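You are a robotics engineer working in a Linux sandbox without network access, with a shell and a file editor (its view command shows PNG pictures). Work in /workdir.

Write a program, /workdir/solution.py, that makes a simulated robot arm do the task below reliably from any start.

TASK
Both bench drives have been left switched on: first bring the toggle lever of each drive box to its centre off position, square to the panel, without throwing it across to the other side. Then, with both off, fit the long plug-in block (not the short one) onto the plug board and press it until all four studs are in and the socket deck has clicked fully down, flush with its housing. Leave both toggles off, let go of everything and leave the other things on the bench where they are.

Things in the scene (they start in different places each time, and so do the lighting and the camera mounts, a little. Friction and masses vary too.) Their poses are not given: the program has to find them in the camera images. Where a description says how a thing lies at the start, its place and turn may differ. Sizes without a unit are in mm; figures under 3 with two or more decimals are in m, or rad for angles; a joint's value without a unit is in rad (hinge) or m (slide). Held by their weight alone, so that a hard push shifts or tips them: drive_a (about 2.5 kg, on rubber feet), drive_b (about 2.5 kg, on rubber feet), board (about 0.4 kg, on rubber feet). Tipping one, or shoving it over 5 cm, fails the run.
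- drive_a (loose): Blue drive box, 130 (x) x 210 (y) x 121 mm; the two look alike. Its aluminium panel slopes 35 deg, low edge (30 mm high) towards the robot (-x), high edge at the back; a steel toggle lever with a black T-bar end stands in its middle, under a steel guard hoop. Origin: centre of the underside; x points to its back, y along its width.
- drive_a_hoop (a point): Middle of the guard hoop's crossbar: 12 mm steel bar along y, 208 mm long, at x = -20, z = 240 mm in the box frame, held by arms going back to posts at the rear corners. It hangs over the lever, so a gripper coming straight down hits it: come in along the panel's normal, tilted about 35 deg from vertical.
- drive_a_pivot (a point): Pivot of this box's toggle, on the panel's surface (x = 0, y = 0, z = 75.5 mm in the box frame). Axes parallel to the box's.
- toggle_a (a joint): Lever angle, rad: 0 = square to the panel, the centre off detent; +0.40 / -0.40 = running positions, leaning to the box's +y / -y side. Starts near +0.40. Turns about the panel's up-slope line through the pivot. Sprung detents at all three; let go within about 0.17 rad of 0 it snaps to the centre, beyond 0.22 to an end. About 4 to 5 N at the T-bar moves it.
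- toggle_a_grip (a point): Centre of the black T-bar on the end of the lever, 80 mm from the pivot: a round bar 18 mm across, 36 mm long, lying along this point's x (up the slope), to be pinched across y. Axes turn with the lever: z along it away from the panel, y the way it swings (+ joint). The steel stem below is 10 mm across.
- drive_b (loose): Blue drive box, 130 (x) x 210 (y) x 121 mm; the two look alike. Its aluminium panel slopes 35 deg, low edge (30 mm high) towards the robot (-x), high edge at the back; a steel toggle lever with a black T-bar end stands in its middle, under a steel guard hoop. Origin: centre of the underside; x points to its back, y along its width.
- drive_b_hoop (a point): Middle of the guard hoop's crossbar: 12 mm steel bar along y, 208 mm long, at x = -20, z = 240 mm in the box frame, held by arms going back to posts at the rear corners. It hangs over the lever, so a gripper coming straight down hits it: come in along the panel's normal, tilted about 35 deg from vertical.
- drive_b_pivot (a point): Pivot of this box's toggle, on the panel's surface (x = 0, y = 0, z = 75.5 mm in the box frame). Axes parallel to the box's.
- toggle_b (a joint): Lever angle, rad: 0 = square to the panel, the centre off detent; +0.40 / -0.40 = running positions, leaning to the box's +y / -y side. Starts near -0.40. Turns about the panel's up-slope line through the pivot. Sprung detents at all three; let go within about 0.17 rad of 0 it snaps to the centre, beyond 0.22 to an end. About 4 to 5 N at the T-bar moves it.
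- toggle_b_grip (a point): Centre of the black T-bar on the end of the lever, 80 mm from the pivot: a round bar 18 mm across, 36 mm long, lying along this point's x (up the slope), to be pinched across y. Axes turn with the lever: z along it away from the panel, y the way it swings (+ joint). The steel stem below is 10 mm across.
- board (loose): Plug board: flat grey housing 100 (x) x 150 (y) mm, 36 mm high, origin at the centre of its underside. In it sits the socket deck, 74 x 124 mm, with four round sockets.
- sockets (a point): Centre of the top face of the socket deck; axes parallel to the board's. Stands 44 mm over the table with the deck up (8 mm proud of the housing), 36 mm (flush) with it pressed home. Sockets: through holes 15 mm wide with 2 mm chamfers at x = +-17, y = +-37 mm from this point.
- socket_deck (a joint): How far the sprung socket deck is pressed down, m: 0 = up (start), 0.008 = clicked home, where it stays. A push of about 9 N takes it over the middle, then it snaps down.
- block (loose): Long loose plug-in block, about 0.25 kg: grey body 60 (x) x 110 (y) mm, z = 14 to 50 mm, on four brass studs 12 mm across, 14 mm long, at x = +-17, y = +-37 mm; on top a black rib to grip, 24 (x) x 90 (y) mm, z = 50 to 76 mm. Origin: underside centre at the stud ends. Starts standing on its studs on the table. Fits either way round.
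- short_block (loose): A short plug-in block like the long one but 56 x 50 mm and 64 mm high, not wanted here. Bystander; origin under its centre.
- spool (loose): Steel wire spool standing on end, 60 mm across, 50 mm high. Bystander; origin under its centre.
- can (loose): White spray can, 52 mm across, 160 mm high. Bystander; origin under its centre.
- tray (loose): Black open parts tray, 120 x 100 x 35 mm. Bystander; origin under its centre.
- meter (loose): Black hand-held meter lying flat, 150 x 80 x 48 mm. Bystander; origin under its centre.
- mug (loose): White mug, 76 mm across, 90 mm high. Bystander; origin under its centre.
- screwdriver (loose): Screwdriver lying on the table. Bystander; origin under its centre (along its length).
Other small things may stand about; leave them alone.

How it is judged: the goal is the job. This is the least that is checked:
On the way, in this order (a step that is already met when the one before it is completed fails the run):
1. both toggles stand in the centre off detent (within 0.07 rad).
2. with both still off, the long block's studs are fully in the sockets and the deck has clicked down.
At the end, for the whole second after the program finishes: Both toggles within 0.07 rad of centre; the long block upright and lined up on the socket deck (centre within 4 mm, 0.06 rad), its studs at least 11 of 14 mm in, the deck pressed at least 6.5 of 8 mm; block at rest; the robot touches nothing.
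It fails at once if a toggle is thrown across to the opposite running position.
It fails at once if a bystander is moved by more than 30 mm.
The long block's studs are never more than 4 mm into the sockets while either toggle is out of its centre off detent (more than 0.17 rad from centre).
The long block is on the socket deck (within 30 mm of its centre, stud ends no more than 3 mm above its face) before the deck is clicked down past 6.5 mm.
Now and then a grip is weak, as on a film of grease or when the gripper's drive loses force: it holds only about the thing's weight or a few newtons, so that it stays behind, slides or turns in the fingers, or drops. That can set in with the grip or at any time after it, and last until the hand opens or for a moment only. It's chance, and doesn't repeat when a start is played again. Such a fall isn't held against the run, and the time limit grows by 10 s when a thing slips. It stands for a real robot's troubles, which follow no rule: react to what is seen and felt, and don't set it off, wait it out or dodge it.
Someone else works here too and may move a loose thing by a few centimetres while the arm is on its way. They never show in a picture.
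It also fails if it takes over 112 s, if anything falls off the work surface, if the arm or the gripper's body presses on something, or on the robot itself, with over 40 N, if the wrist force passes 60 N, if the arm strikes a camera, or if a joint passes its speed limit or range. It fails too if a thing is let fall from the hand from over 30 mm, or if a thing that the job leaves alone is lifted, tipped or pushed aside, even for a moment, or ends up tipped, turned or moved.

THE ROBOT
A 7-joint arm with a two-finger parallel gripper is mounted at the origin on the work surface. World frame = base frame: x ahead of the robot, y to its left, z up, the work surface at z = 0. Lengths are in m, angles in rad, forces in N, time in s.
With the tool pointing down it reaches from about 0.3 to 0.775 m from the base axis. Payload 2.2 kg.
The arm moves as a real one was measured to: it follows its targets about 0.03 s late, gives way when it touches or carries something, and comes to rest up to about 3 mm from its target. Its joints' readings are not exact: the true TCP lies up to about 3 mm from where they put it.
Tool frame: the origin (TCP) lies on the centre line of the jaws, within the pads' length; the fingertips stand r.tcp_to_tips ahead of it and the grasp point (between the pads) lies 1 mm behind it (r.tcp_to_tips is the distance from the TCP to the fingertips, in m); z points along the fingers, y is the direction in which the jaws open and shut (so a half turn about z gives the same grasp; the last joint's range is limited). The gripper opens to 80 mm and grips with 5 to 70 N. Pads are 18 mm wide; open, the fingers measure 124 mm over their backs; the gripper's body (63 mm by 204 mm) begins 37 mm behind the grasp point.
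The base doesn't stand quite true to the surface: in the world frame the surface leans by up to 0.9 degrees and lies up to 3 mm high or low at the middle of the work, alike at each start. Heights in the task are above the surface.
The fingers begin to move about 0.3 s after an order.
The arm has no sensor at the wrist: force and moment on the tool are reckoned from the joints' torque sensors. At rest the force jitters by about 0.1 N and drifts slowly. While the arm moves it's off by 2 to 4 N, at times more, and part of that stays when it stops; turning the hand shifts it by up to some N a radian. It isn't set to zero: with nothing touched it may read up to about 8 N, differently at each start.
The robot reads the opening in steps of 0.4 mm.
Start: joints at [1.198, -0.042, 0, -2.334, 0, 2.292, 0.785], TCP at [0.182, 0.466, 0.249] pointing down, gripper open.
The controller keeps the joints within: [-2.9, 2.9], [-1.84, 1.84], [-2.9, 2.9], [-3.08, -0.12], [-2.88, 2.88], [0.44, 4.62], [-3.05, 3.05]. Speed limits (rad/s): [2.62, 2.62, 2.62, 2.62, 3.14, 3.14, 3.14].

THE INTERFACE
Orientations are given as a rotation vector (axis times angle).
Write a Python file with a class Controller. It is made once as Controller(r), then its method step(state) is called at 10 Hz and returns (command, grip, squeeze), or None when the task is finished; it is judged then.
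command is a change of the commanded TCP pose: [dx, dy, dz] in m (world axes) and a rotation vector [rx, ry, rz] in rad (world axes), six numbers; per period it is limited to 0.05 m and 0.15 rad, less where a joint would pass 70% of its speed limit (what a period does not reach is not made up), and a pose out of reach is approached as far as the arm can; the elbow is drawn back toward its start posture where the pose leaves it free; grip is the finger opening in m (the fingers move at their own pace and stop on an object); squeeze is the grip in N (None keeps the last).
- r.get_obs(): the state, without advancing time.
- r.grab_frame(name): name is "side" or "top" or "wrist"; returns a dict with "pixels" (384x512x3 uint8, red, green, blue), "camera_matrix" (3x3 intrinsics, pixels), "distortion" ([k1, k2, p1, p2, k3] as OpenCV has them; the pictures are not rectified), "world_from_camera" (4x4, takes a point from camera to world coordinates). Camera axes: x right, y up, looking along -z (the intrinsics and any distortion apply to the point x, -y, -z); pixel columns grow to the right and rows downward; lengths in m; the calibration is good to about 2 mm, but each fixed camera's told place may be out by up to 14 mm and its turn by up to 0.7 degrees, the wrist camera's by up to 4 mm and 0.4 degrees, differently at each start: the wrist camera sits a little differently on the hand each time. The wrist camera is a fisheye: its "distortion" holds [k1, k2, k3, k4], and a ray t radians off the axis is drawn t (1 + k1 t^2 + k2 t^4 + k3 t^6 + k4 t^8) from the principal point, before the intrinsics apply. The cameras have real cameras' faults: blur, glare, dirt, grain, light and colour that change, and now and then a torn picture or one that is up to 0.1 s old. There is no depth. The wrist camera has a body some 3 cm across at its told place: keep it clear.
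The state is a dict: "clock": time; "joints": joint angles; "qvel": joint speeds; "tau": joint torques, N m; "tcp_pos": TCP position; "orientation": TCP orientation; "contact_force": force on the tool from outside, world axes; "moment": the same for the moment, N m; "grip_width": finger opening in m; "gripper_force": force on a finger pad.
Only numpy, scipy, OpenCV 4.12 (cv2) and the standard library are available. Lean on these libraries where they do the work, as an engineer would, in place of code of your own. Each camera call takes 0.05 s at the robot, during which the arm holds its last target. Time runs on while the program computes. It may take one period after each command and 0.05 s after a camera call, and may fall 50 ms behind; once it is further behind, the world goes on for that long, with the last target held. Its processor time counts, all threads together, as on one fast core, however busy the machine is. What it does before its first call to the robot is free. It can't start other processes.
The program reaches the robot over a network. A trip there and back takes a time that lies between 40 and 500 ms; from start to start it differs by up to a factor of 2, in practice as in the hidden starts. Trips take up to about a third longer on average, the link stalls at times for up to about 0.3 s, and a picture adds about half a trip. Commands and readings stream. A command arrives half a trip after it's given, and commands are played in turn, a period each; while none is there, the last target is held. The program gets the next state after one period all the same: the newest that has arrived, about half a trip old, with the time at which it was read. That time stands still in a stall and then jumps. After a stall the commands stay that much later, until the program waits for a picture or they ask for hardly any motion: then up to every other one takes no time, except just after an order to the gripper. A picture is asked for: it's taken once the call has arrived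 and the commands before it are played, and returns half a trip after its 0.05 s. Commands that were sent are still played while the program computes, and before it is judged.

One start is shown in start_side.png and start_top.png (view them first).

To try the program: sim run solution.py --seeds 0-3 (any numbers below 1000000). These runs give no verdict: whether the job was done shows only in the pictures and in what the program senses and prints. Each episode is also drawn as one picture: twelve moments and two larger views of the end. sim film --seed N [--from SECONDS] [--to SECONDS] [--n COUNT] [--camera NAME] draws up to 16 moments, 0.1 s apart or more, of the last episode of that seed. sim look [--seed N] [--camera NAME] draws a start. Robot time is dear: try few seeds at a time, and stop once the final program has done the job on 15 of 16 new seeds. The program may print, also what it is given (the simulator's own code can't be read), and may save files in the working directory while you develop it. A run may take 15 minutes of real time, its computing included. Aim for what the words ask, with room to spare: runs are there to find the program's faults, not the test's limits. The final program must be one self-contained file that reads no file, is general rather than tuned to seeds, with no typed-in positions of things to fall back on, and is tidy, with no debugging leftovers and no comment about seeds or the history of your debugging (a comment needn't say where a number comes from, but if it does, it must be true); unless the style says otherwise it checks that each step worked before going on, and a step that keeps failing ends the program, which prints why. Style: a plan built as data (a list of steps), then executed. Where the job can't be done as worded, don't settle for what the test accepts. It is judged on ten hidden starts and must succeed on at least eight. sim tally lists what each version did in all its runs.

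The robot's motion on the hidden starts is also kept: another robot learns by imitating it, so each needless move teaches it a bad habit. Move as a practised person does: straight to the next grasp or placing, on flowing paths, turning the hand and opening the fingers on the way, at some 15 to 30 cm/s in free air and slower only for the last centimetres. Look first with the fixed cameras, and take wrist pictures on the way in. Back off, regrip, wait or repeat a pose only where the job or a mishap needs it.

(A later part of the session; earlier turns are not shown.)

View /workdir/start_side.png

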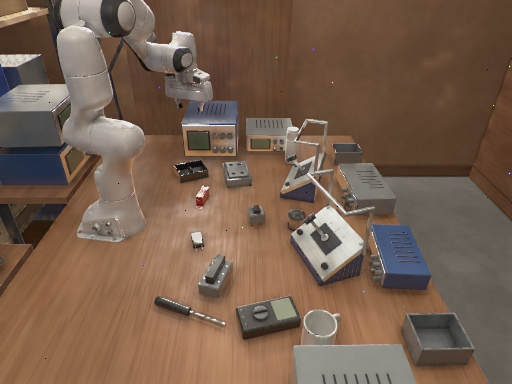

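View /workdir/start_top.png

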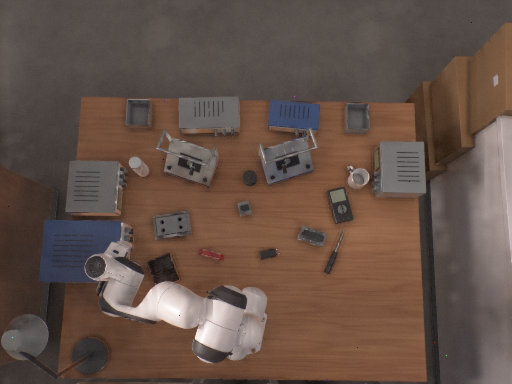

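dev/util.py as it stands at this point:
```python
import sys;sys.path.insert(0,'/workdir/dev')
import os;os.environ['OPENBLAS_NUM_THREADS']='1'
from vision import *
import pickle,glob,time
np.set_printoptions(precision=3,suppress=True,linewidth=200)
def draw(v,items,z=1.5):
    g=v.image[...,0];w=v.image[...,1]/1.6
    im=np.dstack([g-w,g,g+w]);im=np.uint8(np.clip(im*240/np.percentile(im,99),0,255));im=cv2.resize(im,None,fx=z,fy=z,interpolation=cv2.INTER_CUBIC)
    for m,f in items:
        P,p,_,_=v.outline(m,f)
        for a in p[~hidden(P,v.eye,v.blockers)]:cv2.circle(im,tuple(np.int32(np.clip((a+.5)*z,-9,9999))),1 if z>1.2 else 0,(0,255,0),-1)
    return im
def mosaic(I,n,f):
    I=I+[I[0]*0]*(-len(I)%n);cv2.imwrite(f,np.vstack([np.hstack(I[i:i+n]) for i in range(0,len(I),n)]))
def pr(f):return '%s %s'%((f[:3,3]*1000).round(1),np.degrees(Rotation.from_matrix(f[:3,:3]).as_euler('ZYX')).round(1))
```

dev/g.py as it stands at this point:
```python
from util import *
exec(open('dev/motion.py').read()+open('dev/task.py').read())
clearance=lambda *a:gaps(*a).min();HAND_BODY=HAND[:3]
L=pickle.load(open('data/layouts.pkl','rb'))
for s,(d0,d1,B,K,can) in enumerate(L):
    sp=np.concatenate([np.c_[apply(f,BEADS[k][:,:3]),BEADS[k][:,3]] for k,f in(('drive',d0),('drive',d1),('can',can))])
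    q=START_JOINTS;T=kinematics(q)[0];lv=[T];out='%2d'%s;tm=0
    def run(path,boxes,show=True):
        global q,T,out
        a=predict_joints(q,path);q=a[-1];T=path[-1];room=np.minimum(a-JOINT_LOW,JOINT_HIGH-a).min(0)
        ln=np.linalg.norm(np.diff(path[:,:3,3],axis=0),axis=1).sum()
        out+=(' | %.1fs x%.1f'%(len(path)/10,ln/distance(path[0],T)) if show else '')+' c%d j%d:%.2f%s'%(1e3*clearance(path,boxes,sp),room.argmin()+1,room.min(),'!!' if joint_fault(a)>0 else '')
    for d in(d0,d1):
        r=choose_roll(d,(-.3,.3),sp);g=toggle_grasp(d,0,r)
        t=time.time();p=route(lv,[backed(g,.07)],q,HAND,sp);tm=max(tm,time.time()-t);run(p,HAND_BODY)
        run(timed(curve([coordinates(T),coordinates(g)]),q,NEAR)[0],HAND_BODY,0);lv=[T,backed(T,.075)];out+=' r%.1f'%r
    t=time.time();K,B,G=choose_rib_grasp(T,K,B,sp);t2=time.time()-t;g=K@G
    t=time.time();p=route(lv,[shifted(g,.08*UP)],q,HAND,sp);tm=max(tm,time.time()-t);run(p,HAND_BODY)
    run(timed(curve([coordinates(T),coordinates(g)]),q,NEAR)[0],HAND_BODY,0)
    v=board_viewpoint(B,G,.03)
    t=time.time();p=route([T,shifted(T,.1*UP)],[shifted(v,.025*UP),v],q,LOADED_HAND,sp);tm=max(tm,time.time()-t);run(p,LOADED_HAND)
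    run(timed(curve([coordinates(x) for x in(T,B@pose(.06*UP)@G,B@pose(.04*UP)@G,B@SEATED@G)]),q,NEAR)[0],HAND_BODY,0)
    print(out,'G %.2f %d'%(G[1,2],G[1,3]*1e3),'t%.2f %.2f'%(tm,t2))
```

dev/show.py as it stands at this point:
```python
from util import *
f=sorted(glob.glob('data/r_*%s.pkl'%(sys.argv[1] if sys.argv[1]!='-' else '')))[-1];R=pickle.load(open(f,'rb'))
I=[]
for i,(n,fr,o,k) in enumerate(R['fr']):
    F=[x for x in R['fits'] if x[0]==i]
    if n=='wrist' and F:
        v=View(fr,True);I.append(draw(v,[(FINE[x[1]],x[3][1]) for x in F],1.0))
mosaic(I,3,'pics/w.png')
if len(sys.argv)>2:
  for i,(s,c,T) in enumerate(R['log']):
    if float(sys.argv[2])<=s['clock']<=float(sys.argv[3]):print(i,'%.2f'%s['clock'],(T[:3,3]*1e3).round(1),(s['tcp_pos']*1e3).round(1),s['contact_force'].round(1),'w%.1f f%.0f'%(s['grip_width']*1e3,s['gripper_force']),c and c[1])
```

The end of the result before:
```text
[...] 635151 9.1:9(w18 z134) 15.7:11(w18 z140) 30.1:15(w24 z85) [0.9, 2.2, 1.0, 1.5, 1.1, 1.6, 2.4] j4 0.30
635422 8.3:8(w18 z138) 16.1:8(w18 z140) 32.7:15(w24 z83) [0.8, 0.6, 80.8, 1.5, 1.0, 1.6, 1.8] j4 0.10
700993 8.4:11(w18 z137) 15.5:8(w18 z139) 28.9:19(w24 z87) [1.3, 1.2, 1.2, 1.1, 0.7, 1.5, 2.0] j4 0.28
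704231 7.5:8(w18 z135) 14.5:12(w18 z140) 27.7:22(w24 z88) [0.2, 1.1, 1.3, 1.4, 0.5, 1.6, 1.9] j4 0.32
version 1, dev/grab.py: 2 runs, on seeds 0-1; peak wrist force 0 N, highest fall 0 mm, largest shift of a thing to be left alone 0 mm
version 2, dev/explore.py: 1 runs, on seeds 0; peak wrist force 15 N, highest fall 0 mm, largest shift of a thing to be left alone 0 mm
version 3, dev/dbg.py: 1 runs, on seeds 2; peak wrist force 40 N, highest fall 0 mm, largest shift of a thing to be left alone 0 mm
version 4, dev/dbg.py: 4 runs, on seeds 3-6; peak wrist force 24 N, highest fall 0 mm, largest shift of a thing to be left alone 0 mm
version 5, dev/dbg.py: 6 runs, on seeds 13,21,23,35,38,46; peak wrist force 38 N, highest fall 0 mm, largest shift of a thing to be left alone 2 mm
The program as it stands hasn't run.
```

```bash
cd /workdir; cat > dev/j.py <<'E'
from util import *
exec(open('dev/motion.py').read())
np.set_printoptions(precision=2)
R=pickle.load(open(glob.glob('data/r_*%s.pkl'%sys.argv[1])[0],'rb'));L=R['log'];t0,t1=map(float,sys.argv[2:4]);st=int(sys.argv[4])
P=[(k,o) for n,fr,o,k in R['fr']][2:]+[(len(L)-1,None)];A={}
for (a,oa),(b,ob) in zip(P,P[1:]):
    path=[kinematics(oa['joints'])[0]]
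    for x in L[a:b]:path.append(nudged(path[-1],x[1][0]))
    for i,q in enumerate(predict_joints(oa['joints'],path)[1:]):A[a+i]=q
for i,(s,c,T) in enumerate(L):
    if t0<=s['clock']<=t1 and i%st==0:print('%.1f'%s['clock'],(L[i-4][2][:3,3]*1e3).round(),(s['tcp_pos']*1e3).round(),s['joints'],A.get(i-4),s['contact_force'].round(),'w%.0f'%(s['grip_width']*1e3))
E
python3 dev/j.py 631476 15 37 2; echo; python3 dev/j.py 635422 9 23 2; sim film --seed 35 --from 17 --to 25 --n 12 --camera top; sim film --seed 35 --from 17 --to 38 --n 16 --camera side; ls -t pics | head -2
```

```text
15.0 [ 542. -306.  138.] [ 542. -297.  140.] [-0.99  0.61  0.25 -2.25 -0.84  3.71  0.95] [-1.01  0.62  0.26 -2.23 -0.87  3.7   0.96] [-6.  4.  1.] w18
15.2 [ 541. -310.  139.] [ 542. -308.  140.] [-1.04  0.63  0.29 -2.23 -0.87  3.69  0.94] [-1.05  0.63  0.3  -2.22 -0.88  3.68  0.94] [-5.  3. -1.] w18
15.4 [ 541. -311.  139.] [ 542. -309.  140.] [-1.07  0.63  0.32 -2.23 -0.87  3.67  0.92] [-1.08  0.64  0.32 -2.23 -0.86  3.67  0.92] [-7.  4. -1.] w18
16.4 [ 541. -311.  139.] [ 541. -310.  139.] [-1.12  0.64  0.38 -2.24 -0.83  3.65  0.87] [-1.1   0.64  0.35 -2.23 -0.85  3.66  0.9 ] [-5.  1. -3.] w58
16.5 [ 540. -310.  140.] [ 541. -310.  140.] [-1.13  0.64  0.39 -2.24 -0.83  3.65  0.86] [-1.13  0.64  0.39 -2.24 -0.83  3.65  0.86] [-5.  1. -5.] w58
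16.8 [ 521. -304.  158.] [ 521. -306.  159.] [-1.2   0.56  0.43 -2.32 -0.84  3.65  0.86] [-1.2   0.56  0.43 -2.32 -0.85  3.65  0.87] [-5.  0. -4.] w55
16.9 [ 497. -274.  193.] [ 500. -277.  192.] [-1.25  0.41  0.48 -2.45 -0.85  3.66  0.91] [-1.23  0.39  0.47 -2.47 -0.84  3.66  0.91] [-6.  0. -4.] w48
17.1 [ 485. -231.  224.] [ 487. -234.  224.] [-1.24  0.23  0.54 -2.58 -0.82  3.65  0.97] [-1.23  0.21  0.52 -2.6  -0.8   3.65  0.97] [-5.  3. -1.] w48
17.4 [ 477. -185.  252.] [ 480. -189.  249.] [-1.21  0.05  0.58 -2.68 -0.81  3.64  1.07] [-1.19  0.02  0.57 -2.7  -0.81  3.63  1.09] [-5. -0. -3.] w48
17.5 [ 469. -137.  276.] [ 472. -145.  271.] [-1.14 -0.12  0.58 -2.73 -0.9   3.6   1.26] [-1.1  -0.16  0.54 -2.74 -0.96  3.58  1.34] [-4.  0. -3.] w48
17.8 [462. -86. 294.] [462. -88. 290.] [-0.92 -0.26  0.43 -2.72 -1.26  3.51  1.69] [-0.85 -0.28  0.35 -2.71 -1.32  3.47  1.75] [-7.  2. -2.] w48
17.9 [457. -32. 303.] [461. -64. 295.] [-0.85 -0.27  0.4  -2.63 -1.59  3.48  2.04] [-1.45 -0.27  1.09 -2.34 -2.58  3.62  3.21] [-5.  0. -2.] w48
18.1 [457.  21. 296.] [460. -26. 292.] [-0.95 -0.25  0.6  -2.49 -2.    3.52  2.53] [-1.08 -0.26  0.9  -2.33 -2.41  3.61  3.07] [-5.  1. -1.] w48
18.3 [465.  71. 274.] [466.  10. 279.] [-1.18 -0.21  0.95 -2.37 -2.27  3.56  2.88] [-1.51 -0.23  1.46 -2.2  -2.54  3.69  3.27] [-4.  1. -1.] w48
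18.6 [472. 117. 247.] [472.  36. 265.] [-1.5  -0.22  1.34 -2.29 -2.36  3.6   3.  ] [-1.8  -0.44  1.77 -2.11 -2.32  3.85  3.14] [-5. -1.  0.] w48
18.8 [478. 163. 218.] [477.  77. 242.] [-1.77 -0.37  1.67 -2.22 -2.26  3.72  3.  ] [-1.86 -0.69  1.83 -2.   -2.15  4.04  3.09] [-4. -0. -0.] w48
18.9 [482. 209. 188.] [480. 122. 209.] [-1.83 -0.61  1.77 -2.14 -2.11  3.87  2.98] [-1.89 -0.9   1.87 -1.84 -2.06  4.2   3.14] [-4.  1. -1.] w48
19.1 [483. 252. 159.] [484. 165. 193.] [-1.83 -0.83  1.78 -2.   -2.03  4.05  3.02] [-1.91 -1.09  1.89 -1.66 -2.    4.34  3.22] [-9. -0. 16.] w48
19.4 [482. 275. 144.] [481. 196. 152.] [-1.82 -1.05  1.79 -1.93 -1.91  4.18  3.04] [-1.92 -1.2   1.86 -1.54 -1.95  4.44  3.26] [-3.  1. -4.] w48
20.1 [482. 284. 137.] [483. 204. 153.] [-1.81 -1.15  1.73 -1.89 -1.84  4.28  3.04] [-1.91 -1.27  1.83 -1.49 -1.9   4.49  3.28] [-3.  1. -1.] w48
20.3 [483. 206. 153.] [483. 206. 154.] [-1.81 -1.16  1.73 -1.89 -1.84  4.28  3.04] [-1.81 -1.16  1.73 -1.89 -1.84  4.28  3.04] [-3.  0. -1.] w48
20.6 [488. 218. 147.] [487. 218. 149.] [-1.82 -1.3   1.67 -1.82 -1.74  4.42  3.04] [-1.84 -1.19  1.75 -1.81 -1.84  4.32  3.07] [-3.  1. -0.] w48
20.7 [496. 239. 132.] [490. 230. 126.] [-1.85 -1.55  1.56 -1.73 -1.55  4.63  3.05] [-1.9  -1.25  1.79 -1.66 -1.84  4.39  3.14] [-3.  0. -1.] w48
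20.9 [501. 259. 112.] [490. 238. 114.] [-1.88 -1.53  1.61 -1.68 -1.57  4.63  3.05] [-1.95 -1.33  1.81 -1.52 -1.81  4.45  3.2 ] [-1.  0.  1.] w48
21.1 [504. 270.  90.] [486. 246.  95.] [-1.89 -1.53  1.66 -1.64 -1.57  4.61  3.05] [-1.99 -1.41  1.81 -1.42 -1.77  4.49  3.24] [-7.  0.  5.] w48
21.3 [505. 274.  75.] [488. 246.  84.] [-1.89 -1.53  1.68 -1.63 -1.58  4.58  3.05] [-2.   -1.46  1.8  -1.38 -1.72  4.51  3.25] [-3.  4.  4.] w48
21.6 [505. 275.  81.] [488. 246.  85.] [-1.9  -1.53  1.68 -1.63 -1.58  4.59  3.05] [-1.99 -1.48  1.76 -1.38 -1.7   4.54  3.24] [-1.  3. -0.] w48
21.7 [506. 275. 105.] [488. 246. 101.] [-1.9  -1.52  1.65 -1.62 -1.58  4.62  3.05] [-1.98 -1.47  1.72 -1.39 -1.69  4.59  3.24] [-1. -1. -1.] w48
21.9 [506. 276. 127.] [489. 244. 129.] [-1.9  -1.46  1.64 -1.63 -1.65  4.63  3.05] [-1.98 -1.47  1.67 -1.38 -1.69  4.63  3.25] [-3.  0.  0.] w48
22.7 [506. 276. 137.] [488. 243. 137.] [-1.9  -1.44  1.64 -1.63 -1.67  4.63  3.05] [-1.98 -1.47  1.65 -1.38 -1.68  4.66  3.25] [-2. -1. -1.] w48
22.9 [488. 244. 137.] [488. 243. 137.] [-1.9  -1.44  1.65 -1.63 -1.67  4.63  3.05] [-1.9  -1.43  1.65 -1.62 -1.68  4.62  3.06] [-2. -1. -1.] w48
23.1 [496. 255. 129.] [487. 243. 129.] [-1.9  -1.45  1.65 -1.63 -1.66  4.62  3.05] [-1.93 -1.44  1.67 -1.54 -1.69  4.61  3.12] [-2. -0.  1.] w48
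23.3 [504. 268. 106.] [486. 245. 101.] [-1.9  -1.52  1.66 -1.62 -1.6   4.62  3.05] [-1.97 -1.48  1.7  -1.43 -1.67  4.6   3.2 ] [-3.  5.  7.] w48
23.5 [507. 273.  84.] [487. 247.  85.] [-1.9  -1.55  1.67 -1.61 -1.57  4.61  3.05] [-1.99 -1.52  1.71 -1.38 -1.65  4.59  3.23] [-1.  5.  2.] w48
23.7 [508. 274.  71.] [489. 246.  84.] [-1.9  -1.54  1.67 -1.61 -1.58  4.6   3.05] [-2.   -1.55  1.71 -1.36 -1.62  4.59  3.24] [-3.  5. 11.] w48
23.9 [508. 274.  61.] [489. 246.  83.] [-1.9  -1.54  1.67 -1.61 -1.58  4.59  3.05] [-2.   -1.58  1.7  -1.35 -1.6   4.59  3.24] [-5.  8. 17.] w47
24.1 [508. 274.  59.] [490. 246.  83.] [-1.91 -1.54  1.68 -1.61 -1.59  4.58  3.05] [-2.   -1.59  1.69 -1.35 -1.58  4.59  3.25] [-5.  8. 20.] w29
24.3 [508. 274.  59.] [490. 246.  83.] [-1.91 -1.53  1.68 -1.6  -1.59  4.58  3.05] [-2.   -1.6   1.68 -1.35 -1.57  4.6   3.25] [-4.  8. 22.] w9
24.5 [508. 274.  59.] [490. 247.  83.] [-1.9  -1.53  1.69 -1.6  -1.59  4.58  3.05] [-2.   -1.61  1.68 -1.35 -1.56  4.61  3.25] [-3.  2. 31.] w0
24.7 [508. 274.  61.] [490. 247.  83.] [-1.9  -1.53  1.69 -1.6  -1.59  4.58  3.05] [-2.   -1.61  1.67 -1.35 -1.55  4.62  3.25] [-3.  3. 27.] w0
24.9 [508. 274.  61.] [490. 247.  83.] [-1.9  -1.53  1.69 -1.6  -1.59  4.58  3.05] [-2.   -1.62  1.66 -1.35 -1.55  4.62  3.25] [-3.  3. 27.] w0
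25.1 [508. 274.  61.] [490. 248.  83.] [-1.9  -1.53  1.69 -1.6  -1.59  4.58  3.05] [-2.   -1.62  1.66 -1.35 -1.54  4.62  3.25] [-4.  8. 28.] w16
26.1 [508. 274.  61.] [489. 249.  84.] [-1.9  -1.52  1.69 -1.6  -1.59  4.58  3.05] [-1.99 -1.62  1.65 -1.35 -1.54  4.63  3.25] [-4.  7. 37.] w48
26.3 [490. 249.  85.] [489. 249.  84.] [-1.9  -1.52  1.69 -1.6  -1.59  4.58  3.05] [-1.91 -1.51  1.69 -1.6  -1.6   4.57  3.05] [-7.  5. 33.] w48
26.5 [500. 248.  99.] [497. 246.  85.] [-1.93 -1.54  1.68 -1.55 -1.6   4.59  3.05] [-1.94 -1.49  1.68 -1.54 -1.64  4.58  3.05] [-5.  2.  8.] w48
26.7 [514. 247. 120.] [512. 242.  90.] [-1.99 -1.56  1.65 -1.46 -1.61  4.62  3.04] [-1.99 -1.48  1.66 -1.45 -1.68  4.61  3.05] [-2. -0. -2.] w48
27.5 [524. 246. 133.] [522. 243. 109.] [-2.03 -1.52  1.65 -1.38 -1.67  4.62  3.05] [-2.02 -1.49  1.63 -1.38 -1.69  4.64  3.06] [-5.  2. -4.] w48
27.6 [526. 246. 136.] [523. 242. 110.] [-2.03 -1.52  1.65 -1.38 -1.67  4.62  3.05] [-2.03 -1.5   1.61 -1.36 -1.68  4.65  3.06] [-4.  1. -0.] w48
27.9 [516. 245. 111.] [515. 242. 112.] [-2.04 -1.49  1.69 -1.35 -1.75  4.63  3.04] [-2.03 -1.53  1.63 -1.35 -1.68  4.67  3.05] [ 0. -1. -1.] w48
28.0 [501. 251. 102.] [500. 246. 108.] [-2.06 -1.43  1.79 -1.29 -1.89  4.63  3.04] [-2.06 -1.58  1.63 -1.25 -1.71  4.75  3.04] [-1.  0.  1.] w48
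28.3 [498. 252.  83.] [498. 246.  89.] [-2.07 -1.46  1.82 -1.25 -1.9   4.62  3.05] [-2.07 -1.62  1.62 -1.21 -1.68  4.76  3.05] [-2. -1.  1.] w48
28.5 [497. 253.  71.] [500. 246.  88.] [-2.08 -1.47  1.8  -1.25 -1.89  4.62  3.05] [-2.08 -1.66  1.61 -1.19 -1.64  4.77  3.05] [-3. -1. -0.] w48
28.7 [497. 253.  63.] [503. 246.  86.] [-2.07 -1.49  1.79 -1.24 -1.87  4.62  3.05] [-2.08 -1.69  1.59 -1.18 -1.61  4.78  3.06] [-2.  1.  0.] w47
28.8 [497. 253.  60.] [503. 246.  86.] [-2.07 -1.49  1.78 -1.24 -1.86  4.62  3.05] [-2.08 -1.71  1.57 -1.18 -1.59  4.79  3.06] [-2.  0.  0.] w32
29.0 [497. 253.  60.] [503. 246.  86.] [-2.07 -1.49  1.78 -1.24 -1.86  4.62  3.05] [-2.08 -1.72  1.55 -1.18 -1.57  4.8   3.06] [-3.  0.  0.] w15
29.2 [497. 253.  60.] [503. 246.  86.] [-2.07 -1.49  1.78 -1.24 -1.86  4.62  3.05] [-2.08 -1.73  1.54 -1.18 -1.55  4.81  3.06] [-2. -0.  0.] w0
29.5 [497. 253.  60.] [503. 246.  86.] [-2.07 -1.49  1.78 -1.24 -1.86  4.62  3.05] [-2.08 -1.74  1.52 -1.18 -1.53  4.82  3.06] [-2.  0. -0.] w0
29.7 [497. 253.  60.] [503. 246.  86.] [-2.07 -1.49  1.78 -1.24 -1.86  4.62  3.05] [-2.08 -1.75  1.51 -1.18 -1.52  4.83  3.06] [-3.  0.  0.] w0
29.8 [497. 253.  60.] [503. 246.  86.] [-2.07 -1.49  1.78 -1.24 -1.86  4.62  3.05] [-2.08 -1.76  1.5  -1.18 -1.51  4.83  3.06] [-2.  0. -0.] w0
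30.1 [497. 253.  60.] [503. 246.  86.] [-2.07 -1.49  1.78 -1.24 -1.86  4.62  3.05] [-2.08 -1.77  1.49 -1.18 -1.5   4.84  3.06] [-3.  0. -0.] w0
30.2 [497. 253.  60.] [503. 246.  86.] [-2.07 -1.49  1.78 -1.24 -1.86  4.62  3.05] [-2.08 -1.77  1.48 -1.18 -1.49  4.84  3.06] [-2.  0.  0.] w0
30.4 [497. 253.  62.] [503. 246.  86.] [-2.07 -1.49  1.78 -1.24 -1.86  4.62  3.05] [-2.08 -1.78  1.47 -1.18 -1.48  4.85  3.06] [-2. -0. -0.] w0
30.6 [497. 253.  82.] [500. 247.  89.] [-2.08 -1.47  1.81 -1.24 -1.89  4.63  3.05] [-2.08 -1.76  1.45 -1.2  -1.49  4.88  3.05] [-1.  0.  0.] w0
30.9 [497. 253. 115.] [496. 245. 114.] [-2.08 -1.39  1.85 -1.26 -1.97  4.63  3.05] [-2.07 -1.73  1.42 -1.22 -1.52  4.93  3.03] [-1.  0. -2.] w18
31.6 [497. 253. 135.] [492. 244. 141.] [-2.07 -1.31  1.87 -1.29 -2.05  4.63  3.05] [-2.08 -1.7   1.4  -1.23 -1.53  4.95  3.02] [-1.  1. -1.] w48
31.9 [497. 253. 140.] [492. 244. 141.] [-2.07 -1.31  1.87 -1.29 -2.05  4.63  3.05] [-2.08 -1.7   1.39 -1.23 -1.54  4.96  3.02] [-0.  1. -2.] w48
32.1 [493. 246. 135.] [496. 247. 137.] [-2.06 -1.3   1.88 -1.33 -2.02  4.58  3.03] [-2.03 -1.36  1.8  -1.35 -1.94  4.63  3.  ] [-1. -0.  1.] w48
32.2 [495. 251. 114.] [497. 250. 123.] [-2.03 -1.28  1.9  -1.4  -1.98  4.5   2.99] [-1.99 -1.38  1.78 -1.45 -1.83  4.57  2.93] [-2.  0.  3.] w48
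32.5 [496. 253.  91.] [496. 252.  91.] [-2.02 -1.29  1.93 -1.47 -1.92  4.42  2.94] [-1.98 -1.42  1.78 -1.48 -1.75  4.54  2.9 ] [-1. -0.  1.] w48
32.6 [496. 253.  76.] [498. 252.  84.] [-2.02 -1.3   1.93 -1.47 -1.9   4.41  2.93] [-1.97 -1.45  1.78 -1.49 -1.71  4.53  2.88] [-1.  0.  1.] w48
32.8 [496. 253.  65.] [500. 250.  82.] [-2.01 -1.32  1.91 -1.47 -1.88  4.4   2.93] [-1.97 -1.48  1.78 -1.49 -1.68  4.53  2.88] [-2. -0. -1.] w48
33.0 [496. 253.  60.] [502. 250.  80.] [-2.01 -1.33  1.9  -1.47 -1.87  4.41  2.92] [-1.97 -1.49  1.78 -1.48 -1.67  4.53  2.88] [-3.  1. -1.] w38
33.2 [496. 253.  59.] [502. 250.  80.] [-2.   -1.34  1.89 -1.48 -1.86  4.41  2.92] [-1.97 -1.5   1.77 -1.48 -1.66  4.53  2.88] [-4. -0.  2.] w23
33.4 [496. 253.  59.] [502. 250.  80.] [-2.   -1.35  1.88 -1.48 -1.85  4.42  2.92] [-1.97 -1.51  1.77 -1.48 -1.65  4.54  2.88] [-3. -1.  1.] w23
33.6 [496. 253.  62.] [502. 250.  80.] [-2.   -1.36  1.87 -1.48 -1.84  4.43  2.92] [-1.97 -1.51  1.76 -1.49 -1.64  4.55  2.88] [-3. -0. -3.] w23
33.9 [496. 251.  89.] [496. 252.  87.] [-2.   -1.35  1.86 -1.49 -1.82  4.46  2.92] [-1.96 -1.48  1.72 -1.51 -1.67  4.58  2.88] [-2.  3. -5.] w23
34.1 [491. 236. 138.] [494. 236. 138.] [-1.97 -1.28  1.79 -1.56 -1.86  4.52  2.93] [-1.93 -1.42  1.66 -1.59 -1.71  4.64  2.88] [-3.  2. -4.] w23
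34.2 [481. 207. 182.] [483. 212. 180.] [-1.94 -1.21  1.73 -1.65 -1.92  4.55  2.96] [-1.91 -1.36  1.6  -1.69 -1.77  4.68  2.9 ] [-5.  3. -5.] w23
34.4 [466. 171. 220.] [471. 174. 218.] [-1.92 -1.16  1.65 -1.77 -1.97  4.57  3.01] [-1.89 -1.3   1.54 -1.81 -1.85  4.69  2.95] [-1.  0. -3.] w23
34.7 [445. 132. 252.] [448. 130. 253.] [-1.89 -1.13  1.53 -1.91 -2.    4.62  3.05] [-1.88 -1.23  1.47 -1.93 -1.93  4.69  3.01] [-2.  2. -2.] w23
34.8 [424.  92. 281.] [425.  87. 269.] [-1.87 -1.13  1.44 -2.04 -2.02  4.63  3.05] [-1.87 -1.16  1.4  -2.03 -2.01  4.69  3.11] [-2.  2. -3.] w23
35.0 [407.  53. 302.] [386.  18. 282.] [-1.91 -1.12  1.32 -2.24 -2.05  4.62  3.05] [-1.89 -1.11  1.34 -2.09 -2.08  4.68  3.25] [-3.  1. -2.] w23
35.2 [397.  18. 310.] [361. -30. 279.] [-1.98 -1.15  1.27 -2.34 -2.04  4.62  3.05] [-1.94 -1.08  1.31 -2.12 -2.12  4.66  3.39] [-3.  2. -3.] w23
35.4 [393. -16. 308.] [337. -85. 265.] [-2.12 -1.2   1.25 -2.43 -2.    4.62  3.05] [-2.   -1.05  1.32 -2.14 -2.14  4.64  3.55] [-3.  2. -2.] w23
35.7 [397. -49. 293.] [ 315. -139.  238.] [-2.29 -1.27  1.29 -2.49 -1.9   4.62  3.05] [-2.1  -1.04  1.36 -2.14 -2.13  4.6   3.71] [-2.  3. -3.] w23
35.8 [406. -85. 267.] [ 295. -186.  205.] [-2.46 -1.33  1.37 -2.53 -1.79  4.62  3.05] [-2.23 -1.05  1.44 -2.11 -2.09  4.55  3.87] [-2.  2. -2.] w23
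36.0 [ 420. -124.  231.] [ 273. -230.  167.] [-2.62 -1.4   1.47 -2.54 -1.65  4.62  3.05] [-2.37 -1.08  1.54 -2.06 -2.02  4.51  4.03] [-2.  3. -2.] w23
36.3 [ 430. -161.  194.] [ 243. -274.  123.] [-2.8  -1.35  1.6  -2.53 -1.56  4.52  3.04] [-2.51 -1.12  1.64 -2.   -1.96  4.48  4.16] [-5.  3. -5.] w23
36.4 [ 434. -178.  169.] [ 242. -287.  107.] [-2.86 -1.15  1.68 -2.52 -1.58  4.31  3.05] [-2.58 -1.15  1.69 -1.97 -1.93  4.45  4.23] [-3.  3. -0.] w23

9.7 [503. 145. 138.] [502. 145. 138.] [ 0.77  0.63 -0.06 -2.16  1.65  3.97  0.3 ] [ 0.77  0.62 -0.07 -2.16  1.65  3.96  0.31] [-0. -2.  2.] w58
9.9 [503. 145. 138.] [502. 145. 138.] [ 0.77  0.63 -0.06 -2.16  1.65  3.97  0.3 ] [ 0.78  0.62 -0.07 -2.16  1.65  3.96  0.31] [-1. -1.  2.] w58
10.1 [495. 150. 145.] [501. 146. 139.] [ 0.77  0.62 -0.06 -2.16  1.66  3.97  0.3 ] [ 0.78  0.6  -0.06 -2.17  1.68  3.98  0.29] [ 0. -2.  1.] w58
10.3 [469. 157. 179.] [489. 154. 154.] [ 0.79  0.58 -0.05 -2.18  1.69  3.99  0.28] [ 0.81  0.48 -0.03 -2.26  1.72  4.    0.26] [ 2. -2. -1.] w58
10.5 [444. 139. 224.] [452. 151. 213.] [ 0.82  0.35 -0.03 -2.34  1.74  4.    0.22] [ 0.81  0.28 -0.03 -2.41  1.72  3.98  0.21] [-0. -1.  1.] w58
10.7 [426. 107. 266.] [436. 126. 247.] [ 0.81  0.18 -0.04 -2.47  1.73  3.97  0.17] [ 0.8   0.07 -0.05 -2.56  1.69  3.94  0.14] [-0. -1.  1.] w58
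10.9 [413.  69. 304.] [420.  90. 287.] [ 0.78 -0.05 -0.06 -2.61  1.69  3.92  0.07] [ 0.76 -0.16 -0.08 -2.68  1.65  3.88  0.01] [-1. -3.  3.] w58
11.1 [414.  20. 325.] [412.  44. 322.] [ 0.72 -0.29 -0.12 -2.73  1.63  3.82 -0.11] [ 0.68 -0.37 -0.15 -2.78  1.55  3.75 -0.17] [-2.  1.  2.] w58
11.3 [440. -24. 306.] [425.  -7. 325.] [ 0.61 -0.41 -0.21 -2.81  1.41  3.65 -0.2 ] [ 0.56 -0.37 -0.27 -2.87  1.14  3.58 -0.03] [-0. -1.  3.] w58
11.5 [469. -60. 276.] [448. -33. 301.] [ 0.61 -0.35 -0.39 -2.87  0.96  3.6   0.06] [ 0.71 -0.29 -0.74 -2.91  0.38  3.61  0.37] [0. 1. 2.] w58
11.7 [496. -95. 243.] [465. -54. 285.] [ 0.73 -0.31 -0.67 -2.88  0.61  3.61  0.23] [ 1.17 -0.13 -1.5  -2.81 -0.3   3.66  0.75] [-0. -1.  2.] w58
11.9 [ 521. -130.  211.] [482. -74. 264.] [ 0.97 -0.25 -1.08 -2.86  0.22  3.63  0.43] [ 1.96 -0.27 -2.4  -2.66 -0.5   3.7   0.76] [-1. -1.  2.] w58
12.1 [ 533. -150.  193.] [494. -88. 251.] [ 1.25 -0.23 -1.46 -2.82  0.02  3.66  0.53] [ 1.87 -0.43 -2.32 -2.6  -0.42  3.67  0.55] [ 0. -2.  1.] w58
13.0 [ 538. -158.  186.] [ 505. -105.  235.] [ 1.5  -0.33 -1.75 -2.77  0.02  3.69  0.4 ] [ 1.8  -0.51 -2.25 -2.58 -0.34  3.65  0.41] [-0.  0.  2.] w58
13.3 [ 505. -107.  235.] [ 505. -105.  235.] [ 1.5  -0.33 -1.75 -2.77  0.03  3.69  0.4 ] [ 1.5  -0.34 -1.75 -2.77  0.04  3.69  0.38] [-0.  0.  2.] w58
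13.4 [ 510. -118.  227.] [ 506. -108.  234.] [ 1.51 -0.35 -1.76 -2.76  0.05  3.69  0.36] [ 1.55 -0.41 -1.81 -2.74  0.06  3.69  0.29] [-0.  2.  3.] w58
13.7 [ 519. -139.  211.] [ 513. -127.  221.] [ 1.56 -0.44 -1.85 -2.72  0.05  3.69  0.24] [ 1.59 -0.51 -1.91 -2.69  0.05  3.68  0.16] [ 2. -2.  1.] w58
13.9 [ 529. -159.  194.] [ 521. -144.  206.] [ 1.6  -0.53 -1.93 -2.67  0.05  3.68  0.13] [ 1.62 -0.61 -1.98 -2.63  0.04  3.67  0.05] [-1. -1.  3.] w58
14.1 [ 541. -178.  175.] [ 532. -165.  188.] [ 1.63 -0.64 -1.99 -2.61  0.04  3.66  0.02] [ 1.65 -0.71 -2.03 -2.56  0.04  3.65 -0.06] [-0. -1.  3.] w58
14.2 [ 555. -191.  158.] [ 540. -177.  177.] [ 1.65 -0.7  -2.03 -2.57  0.04  3.65 -0.05] [ 1.68 -0.79 -2.07 -2.49  0.05  3.64 -0.15] [0. 0. 3.] w58
14.5 [ 566. -195.  147.] [ 558. -192.  155.] [ 1.69 -0.8  -2.08 -2.48  0.05  3.64 -0.15] [ 1.71 -0.84 -2.09 -2.44  0.08  3.63 -0.21] [ 0. -0.  1.] w58
14.7 [ 574. -196.  140.] [ 569. -194.  146.] [ 1.72 -0.85 -2.09 -2.43  0.08  3.64 -0.21] [ 1.74 -0.88 -2.09 -2.41  0.11  3.63 -0.26] [-1. -0.  2.] w58
14.8 [ 579. -196.  136.] [ 576. -195.  139.] [ 1.74 -0.88 -2.1  -2.4   0.11  3.64 -0.26] [ 1.75 -0.9  -2.09 -2.39  0.14  3.63 -0.29] [-1. -0.  3.] w58
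15.1 [ 579. -196.  136.] [ 579. -195.  136.] [ 1.75 -0.9  -2.09 -2.39  0.14  3.64 -0.29] [ 1.74 -0.91 -2.08 -2.39  0.17  3.64 -0.33] [-1. -1.  2.] w44
15.3 [ 579. -196.  136.] [ 580. -195.  136.] [ 1.75 -0.91 -2.08 -2.38  0.17  3.64 -0.33] [ 1.74 -0.92 -2.07 -2.38  0.19  3.64 -0.35] [-2. -2.  3.] w23
15.5 [ 579. -196.  136.] [ 580. -197.  136.] [ 1.74 -0.92 -2.07 -2.38  0.2   3.64 -0.36] [ 1.73 -0.93 -2.06 -2.38  0.21  3.64 -0.38] [-0. -2.  2.] w18
15.7 [ 578. -192.  137.] [ 580. -196.  136.] [ 1.73 -0.93 -2.06 -2.38  0.22  3.65 -0.38] [ 1.73 -0.93 -2.04 -2.39  0.23  3.65 -0.39] [-0. -3.  2.] w18
15.8 [ 577. -183.  138.] [ 579. -195.  137.] [ 1.73 -0.93 -2.05 -2.38  0.23  3.66 -0.39] [ 1.73 -0.93 -2.03 -2.4   0.26  3.67 -0.41] [-0. -7.  3.] w18
16.1 [ 575. -175.  139.] [ 576. -185.  140.] [ 1.73 -0.93 -2.03 -2.4   0.26  3.68 -0.41] [ 1.74 -0.94 -2.02 -2.42  0.27  3.69 -0.41] [-2. -7.  6.] w18
16.3 [ 575. -171.  139.] [ 575. -171.  140.] [ 1.74 -0.93 -2.02 -2.42  0.28  3.7  -0.42] [ 1.74 -0.94 -2.01 -2.42  0.29  3.7  -0.42] [-1.  1.  4.] w18
16.5 [ 574. -171.  139.] [ 575. -169.  140.] [ 1.75 -0.94 -2.01 -2.42  0.29  3.71 -0.42] [ 1.74 -0.94 -2.01 -2.42  0.29  3.7  -0.43] [-2. -1.  4.] w18
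17.7 [ 574. -171.  139.] [ 575. -169.  139.] [ 1.74 -0.95 -2.01 -2.42  0.3   3.71 -0.44] [ 1.74 -0.95 -2.01 -2.42  0.3   3.7  -0.44] [ 0. -0.  2.] w58
17.9 [ 573. -169.  140.] [ 575. -169.  139.] [ 1.74 -0.95 -2.01 -2.42  0.3   3.71 -0.44] [ 1.74 -0.94 -2.   -2.43  0.31  3.71 -0.45] [0. 0. 2.] w58
18.1 [ 551. -172.  157.] [ 569. -171.  145.] [ 1.71 -0.94 -1.98 -2.44  0.31  3.71 -0.45] [ 1.65 -0.89 -1.95 -2.51  0.31  3.71 -0.44] [ 2. -0. -0.] w58
18.3 [ 506. -177.  183.] [ 532. -178.  172.] [ 1.57 -0.84 -1.89 -2.57  0.31  3.72 -0.46] [ 1.51 -0.75 -1.85 -2.66  0.32  3.74 -0.45] [ 1. -1.  1.] w49
18.5 [ 467. -180.  197.] [ 479. -183.  195.] [ 1.44 -0.64 -1.8  -2.74  0.32  3.79 -0.49] [ 1.46 -0.56 -1.8  -2.78  0.34  3.83 -0.49] [ 0. -1.  2.] w48
18.7 [ 442. -184.  202.] [ 452. -181.  201.] [ 1.46 -0.46 -1.78 -2.82  0.37  3.84 -0.54] [ 1.44 -0.36 -1.76 -2.84  0.4   3.81 -0.55] [1. 0. 1.] w48
18.9 [ 429. -188.  202.] [ 435. -185.  203.] [ 1.4  -0.29 -1.71 -2.86  0.4   3.77 -0.57] [ 1.35 -0.22 -1.66 -2.87  0.41  3.71 -0.59] [-0. -0.  3.] w48
19.1 [ 424. -192.  201.] [ 428. -189.  203.] [ 1.28 -0.2  -1.59 -2.87  0.4   3.68 -0.61] [ 1.16 -0.14 -1.48 -2.87  0.38  3.61 -0.61] [ 1. -0.  1.] w48
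19.3 [ 420. -196.  199.] [ 422. -192.  201.] [ 1.08 -0.14 -1.4  -2.87  0.41  3.59 -0.66] [ 0.91 -0.11 -1.23 -2.86  0.42  3.53 -0.7 ] [ 1. -0.  1.] w48
19.5 [ 419. -200.  197.] [ 419. -197.  199.] [ 0.88 -0.13 -1.19 -2.85  0.49  3.5  -0.8 ] [ 0.72 -0.1  -1.03 -2.83  0.5   3.44 -0.83] [1. 1. 2.] w48
19.7 [ 419. -203.  194.] [ 418. -201.  197.] [ 0.7  -0.1  -1.01 -2.82  0.6   3.41 -0.94] [ 0.55 -0.08 -0.86 -2.81  0.59  3.37 -0.95] [ 1. -0.  2.] w48
19.9 [ 419. -205.  193.] [ 419. -204.  195.] [ 0.54 -0.08 -0.83 -2.79  0.69  3.35 -1.05] [ 0.41 -0.06 -0.71 -2.78  0.66  3.33 -1.04] [1. 0. 1.] w48
20.1 [ 420. -206.  192.] [ 419. -206.  194.] [ 0.38 -0.06 -0.67 -2.77  0.77  3.32 -1.13] [ 0.28 -0.05 -0.57 -2.77  0.72  3.31 -1.09] [ 0. -0.  1.] w48
20.3 [ 420. -207.  191.] [ 419. -207.  193.] [ 0.19 -0.05 -0.46 -2.75  0.83  3.29 -1.19] [ 0.13 -0.04 -0.42 -2.76  0.77  3.29 -1.14] [-0. -0.  1.] w48
20.5 [ 420. -208.  191.] [ 419. -208.  193.] [-0.03 -0.04 -0.25 -2.75  0.83  3.28 -1.2 ] [-0.09 -0.04 -0.2  -2.75  0.77  3.28 -1.15] [-0.  0.  0.] w48
20.7 [ 420. -209.  190.] [ 420. -209.  192.] [-0.2  -0.04 -0.1  -2.75  0.76  3.27 -1.15] [-0.28 -0.04 -0.03 -2.76  0.67  3.26 -1.07] [ 0. -0.  1.] w48
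20.9 [ 420. -209.  190.] [ 420. -209.  191.] [-0.33 -0.04  0.02 -2.76  0.66  3.26 -1.07] [-0.43 -0.05  0.1  -2.77  0.55  3.25 -0.99] [-0. -0.  1.] w48
21.1 [ 421. -211.  189.] [ 421. -211.  190.] [-0.47 -0.04  0.13 -2.77  0.53  3.25 -0.98] [-0.58 -0.05  0.21 -2.78  0.42  3.24 -0.89] [0. 1. 1.] w48
21.3 [ 421. -213.  187.] [ 421. -212.  189.] [-0.59 -0.05  0.22 -2.77  0.4   3.23 -0.89] [-0.68 -0.05  0.28 -2.77  0.29  3.21 -0.81] [0. 1. 1.] w48
21.5 [ 422. -215.  186.] [ 421. -213.  187.] [-0.67 -0.05  0.27 -2.77  0.29  3.2  -0.82] [-0.73 -0.05  0.3  -2.76  0.19  3.18 -0.75] [-1.  1.  1.] w48
21.7 [ 423. -217.  184.] [ 422. -215.  186.] [-0.71 -0.05  0.28 -2.76  0.19  3.17 -0.77] [-0.74 -0.04  0.29 -2.75  0.1   3.14 -0.72] [-1.  1.  2.] w48
21.9 [ 425. -222.  180.] [ 422. -217.  184.] [-0.73 -0.04  0.28 -2.74  0.12  3.13 -0.75] [-0.74 -0.03  0.27 -2.71  0.04  3.09 -0.72] [-1.  0.  1.] w48
22.0 [ 428. -228.  175.] [ 424. -220.  181.] [-0.73 -0.03  0.26 -2.72  0.07  3.09 -0.75] [-0.73 -0.    0.24 -2.66 -0.    3.   -0.77] [0. 1. 1.] w48
22.3 [ 432. -237.  168.] [ 428. -230.  174.] [-0.73  0.01  0.23 -2.65 -0.    2.96 -0.8 ] [-0.73  0.04  0.22 -2.59 -0.03  2.89 -0.84] [-1.  0. -1.] w48
22.5 [ 440. -251.  157.] [ 432. -239.  166.] [-0.72  0.05  0.21 -2.57 -0.03  2.85 -0.88] [-0.73  0.11  0.2  -2.47 -0.05  2.72 -0.96] [ 0.  1. -0.] w48
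picture: /workdir/pics/part_0_35.png
picture: /workdir/pics/part_1_35.png
part_1_35.png
part_0_35.png
```

View /workdir/pics/part_1_35.png

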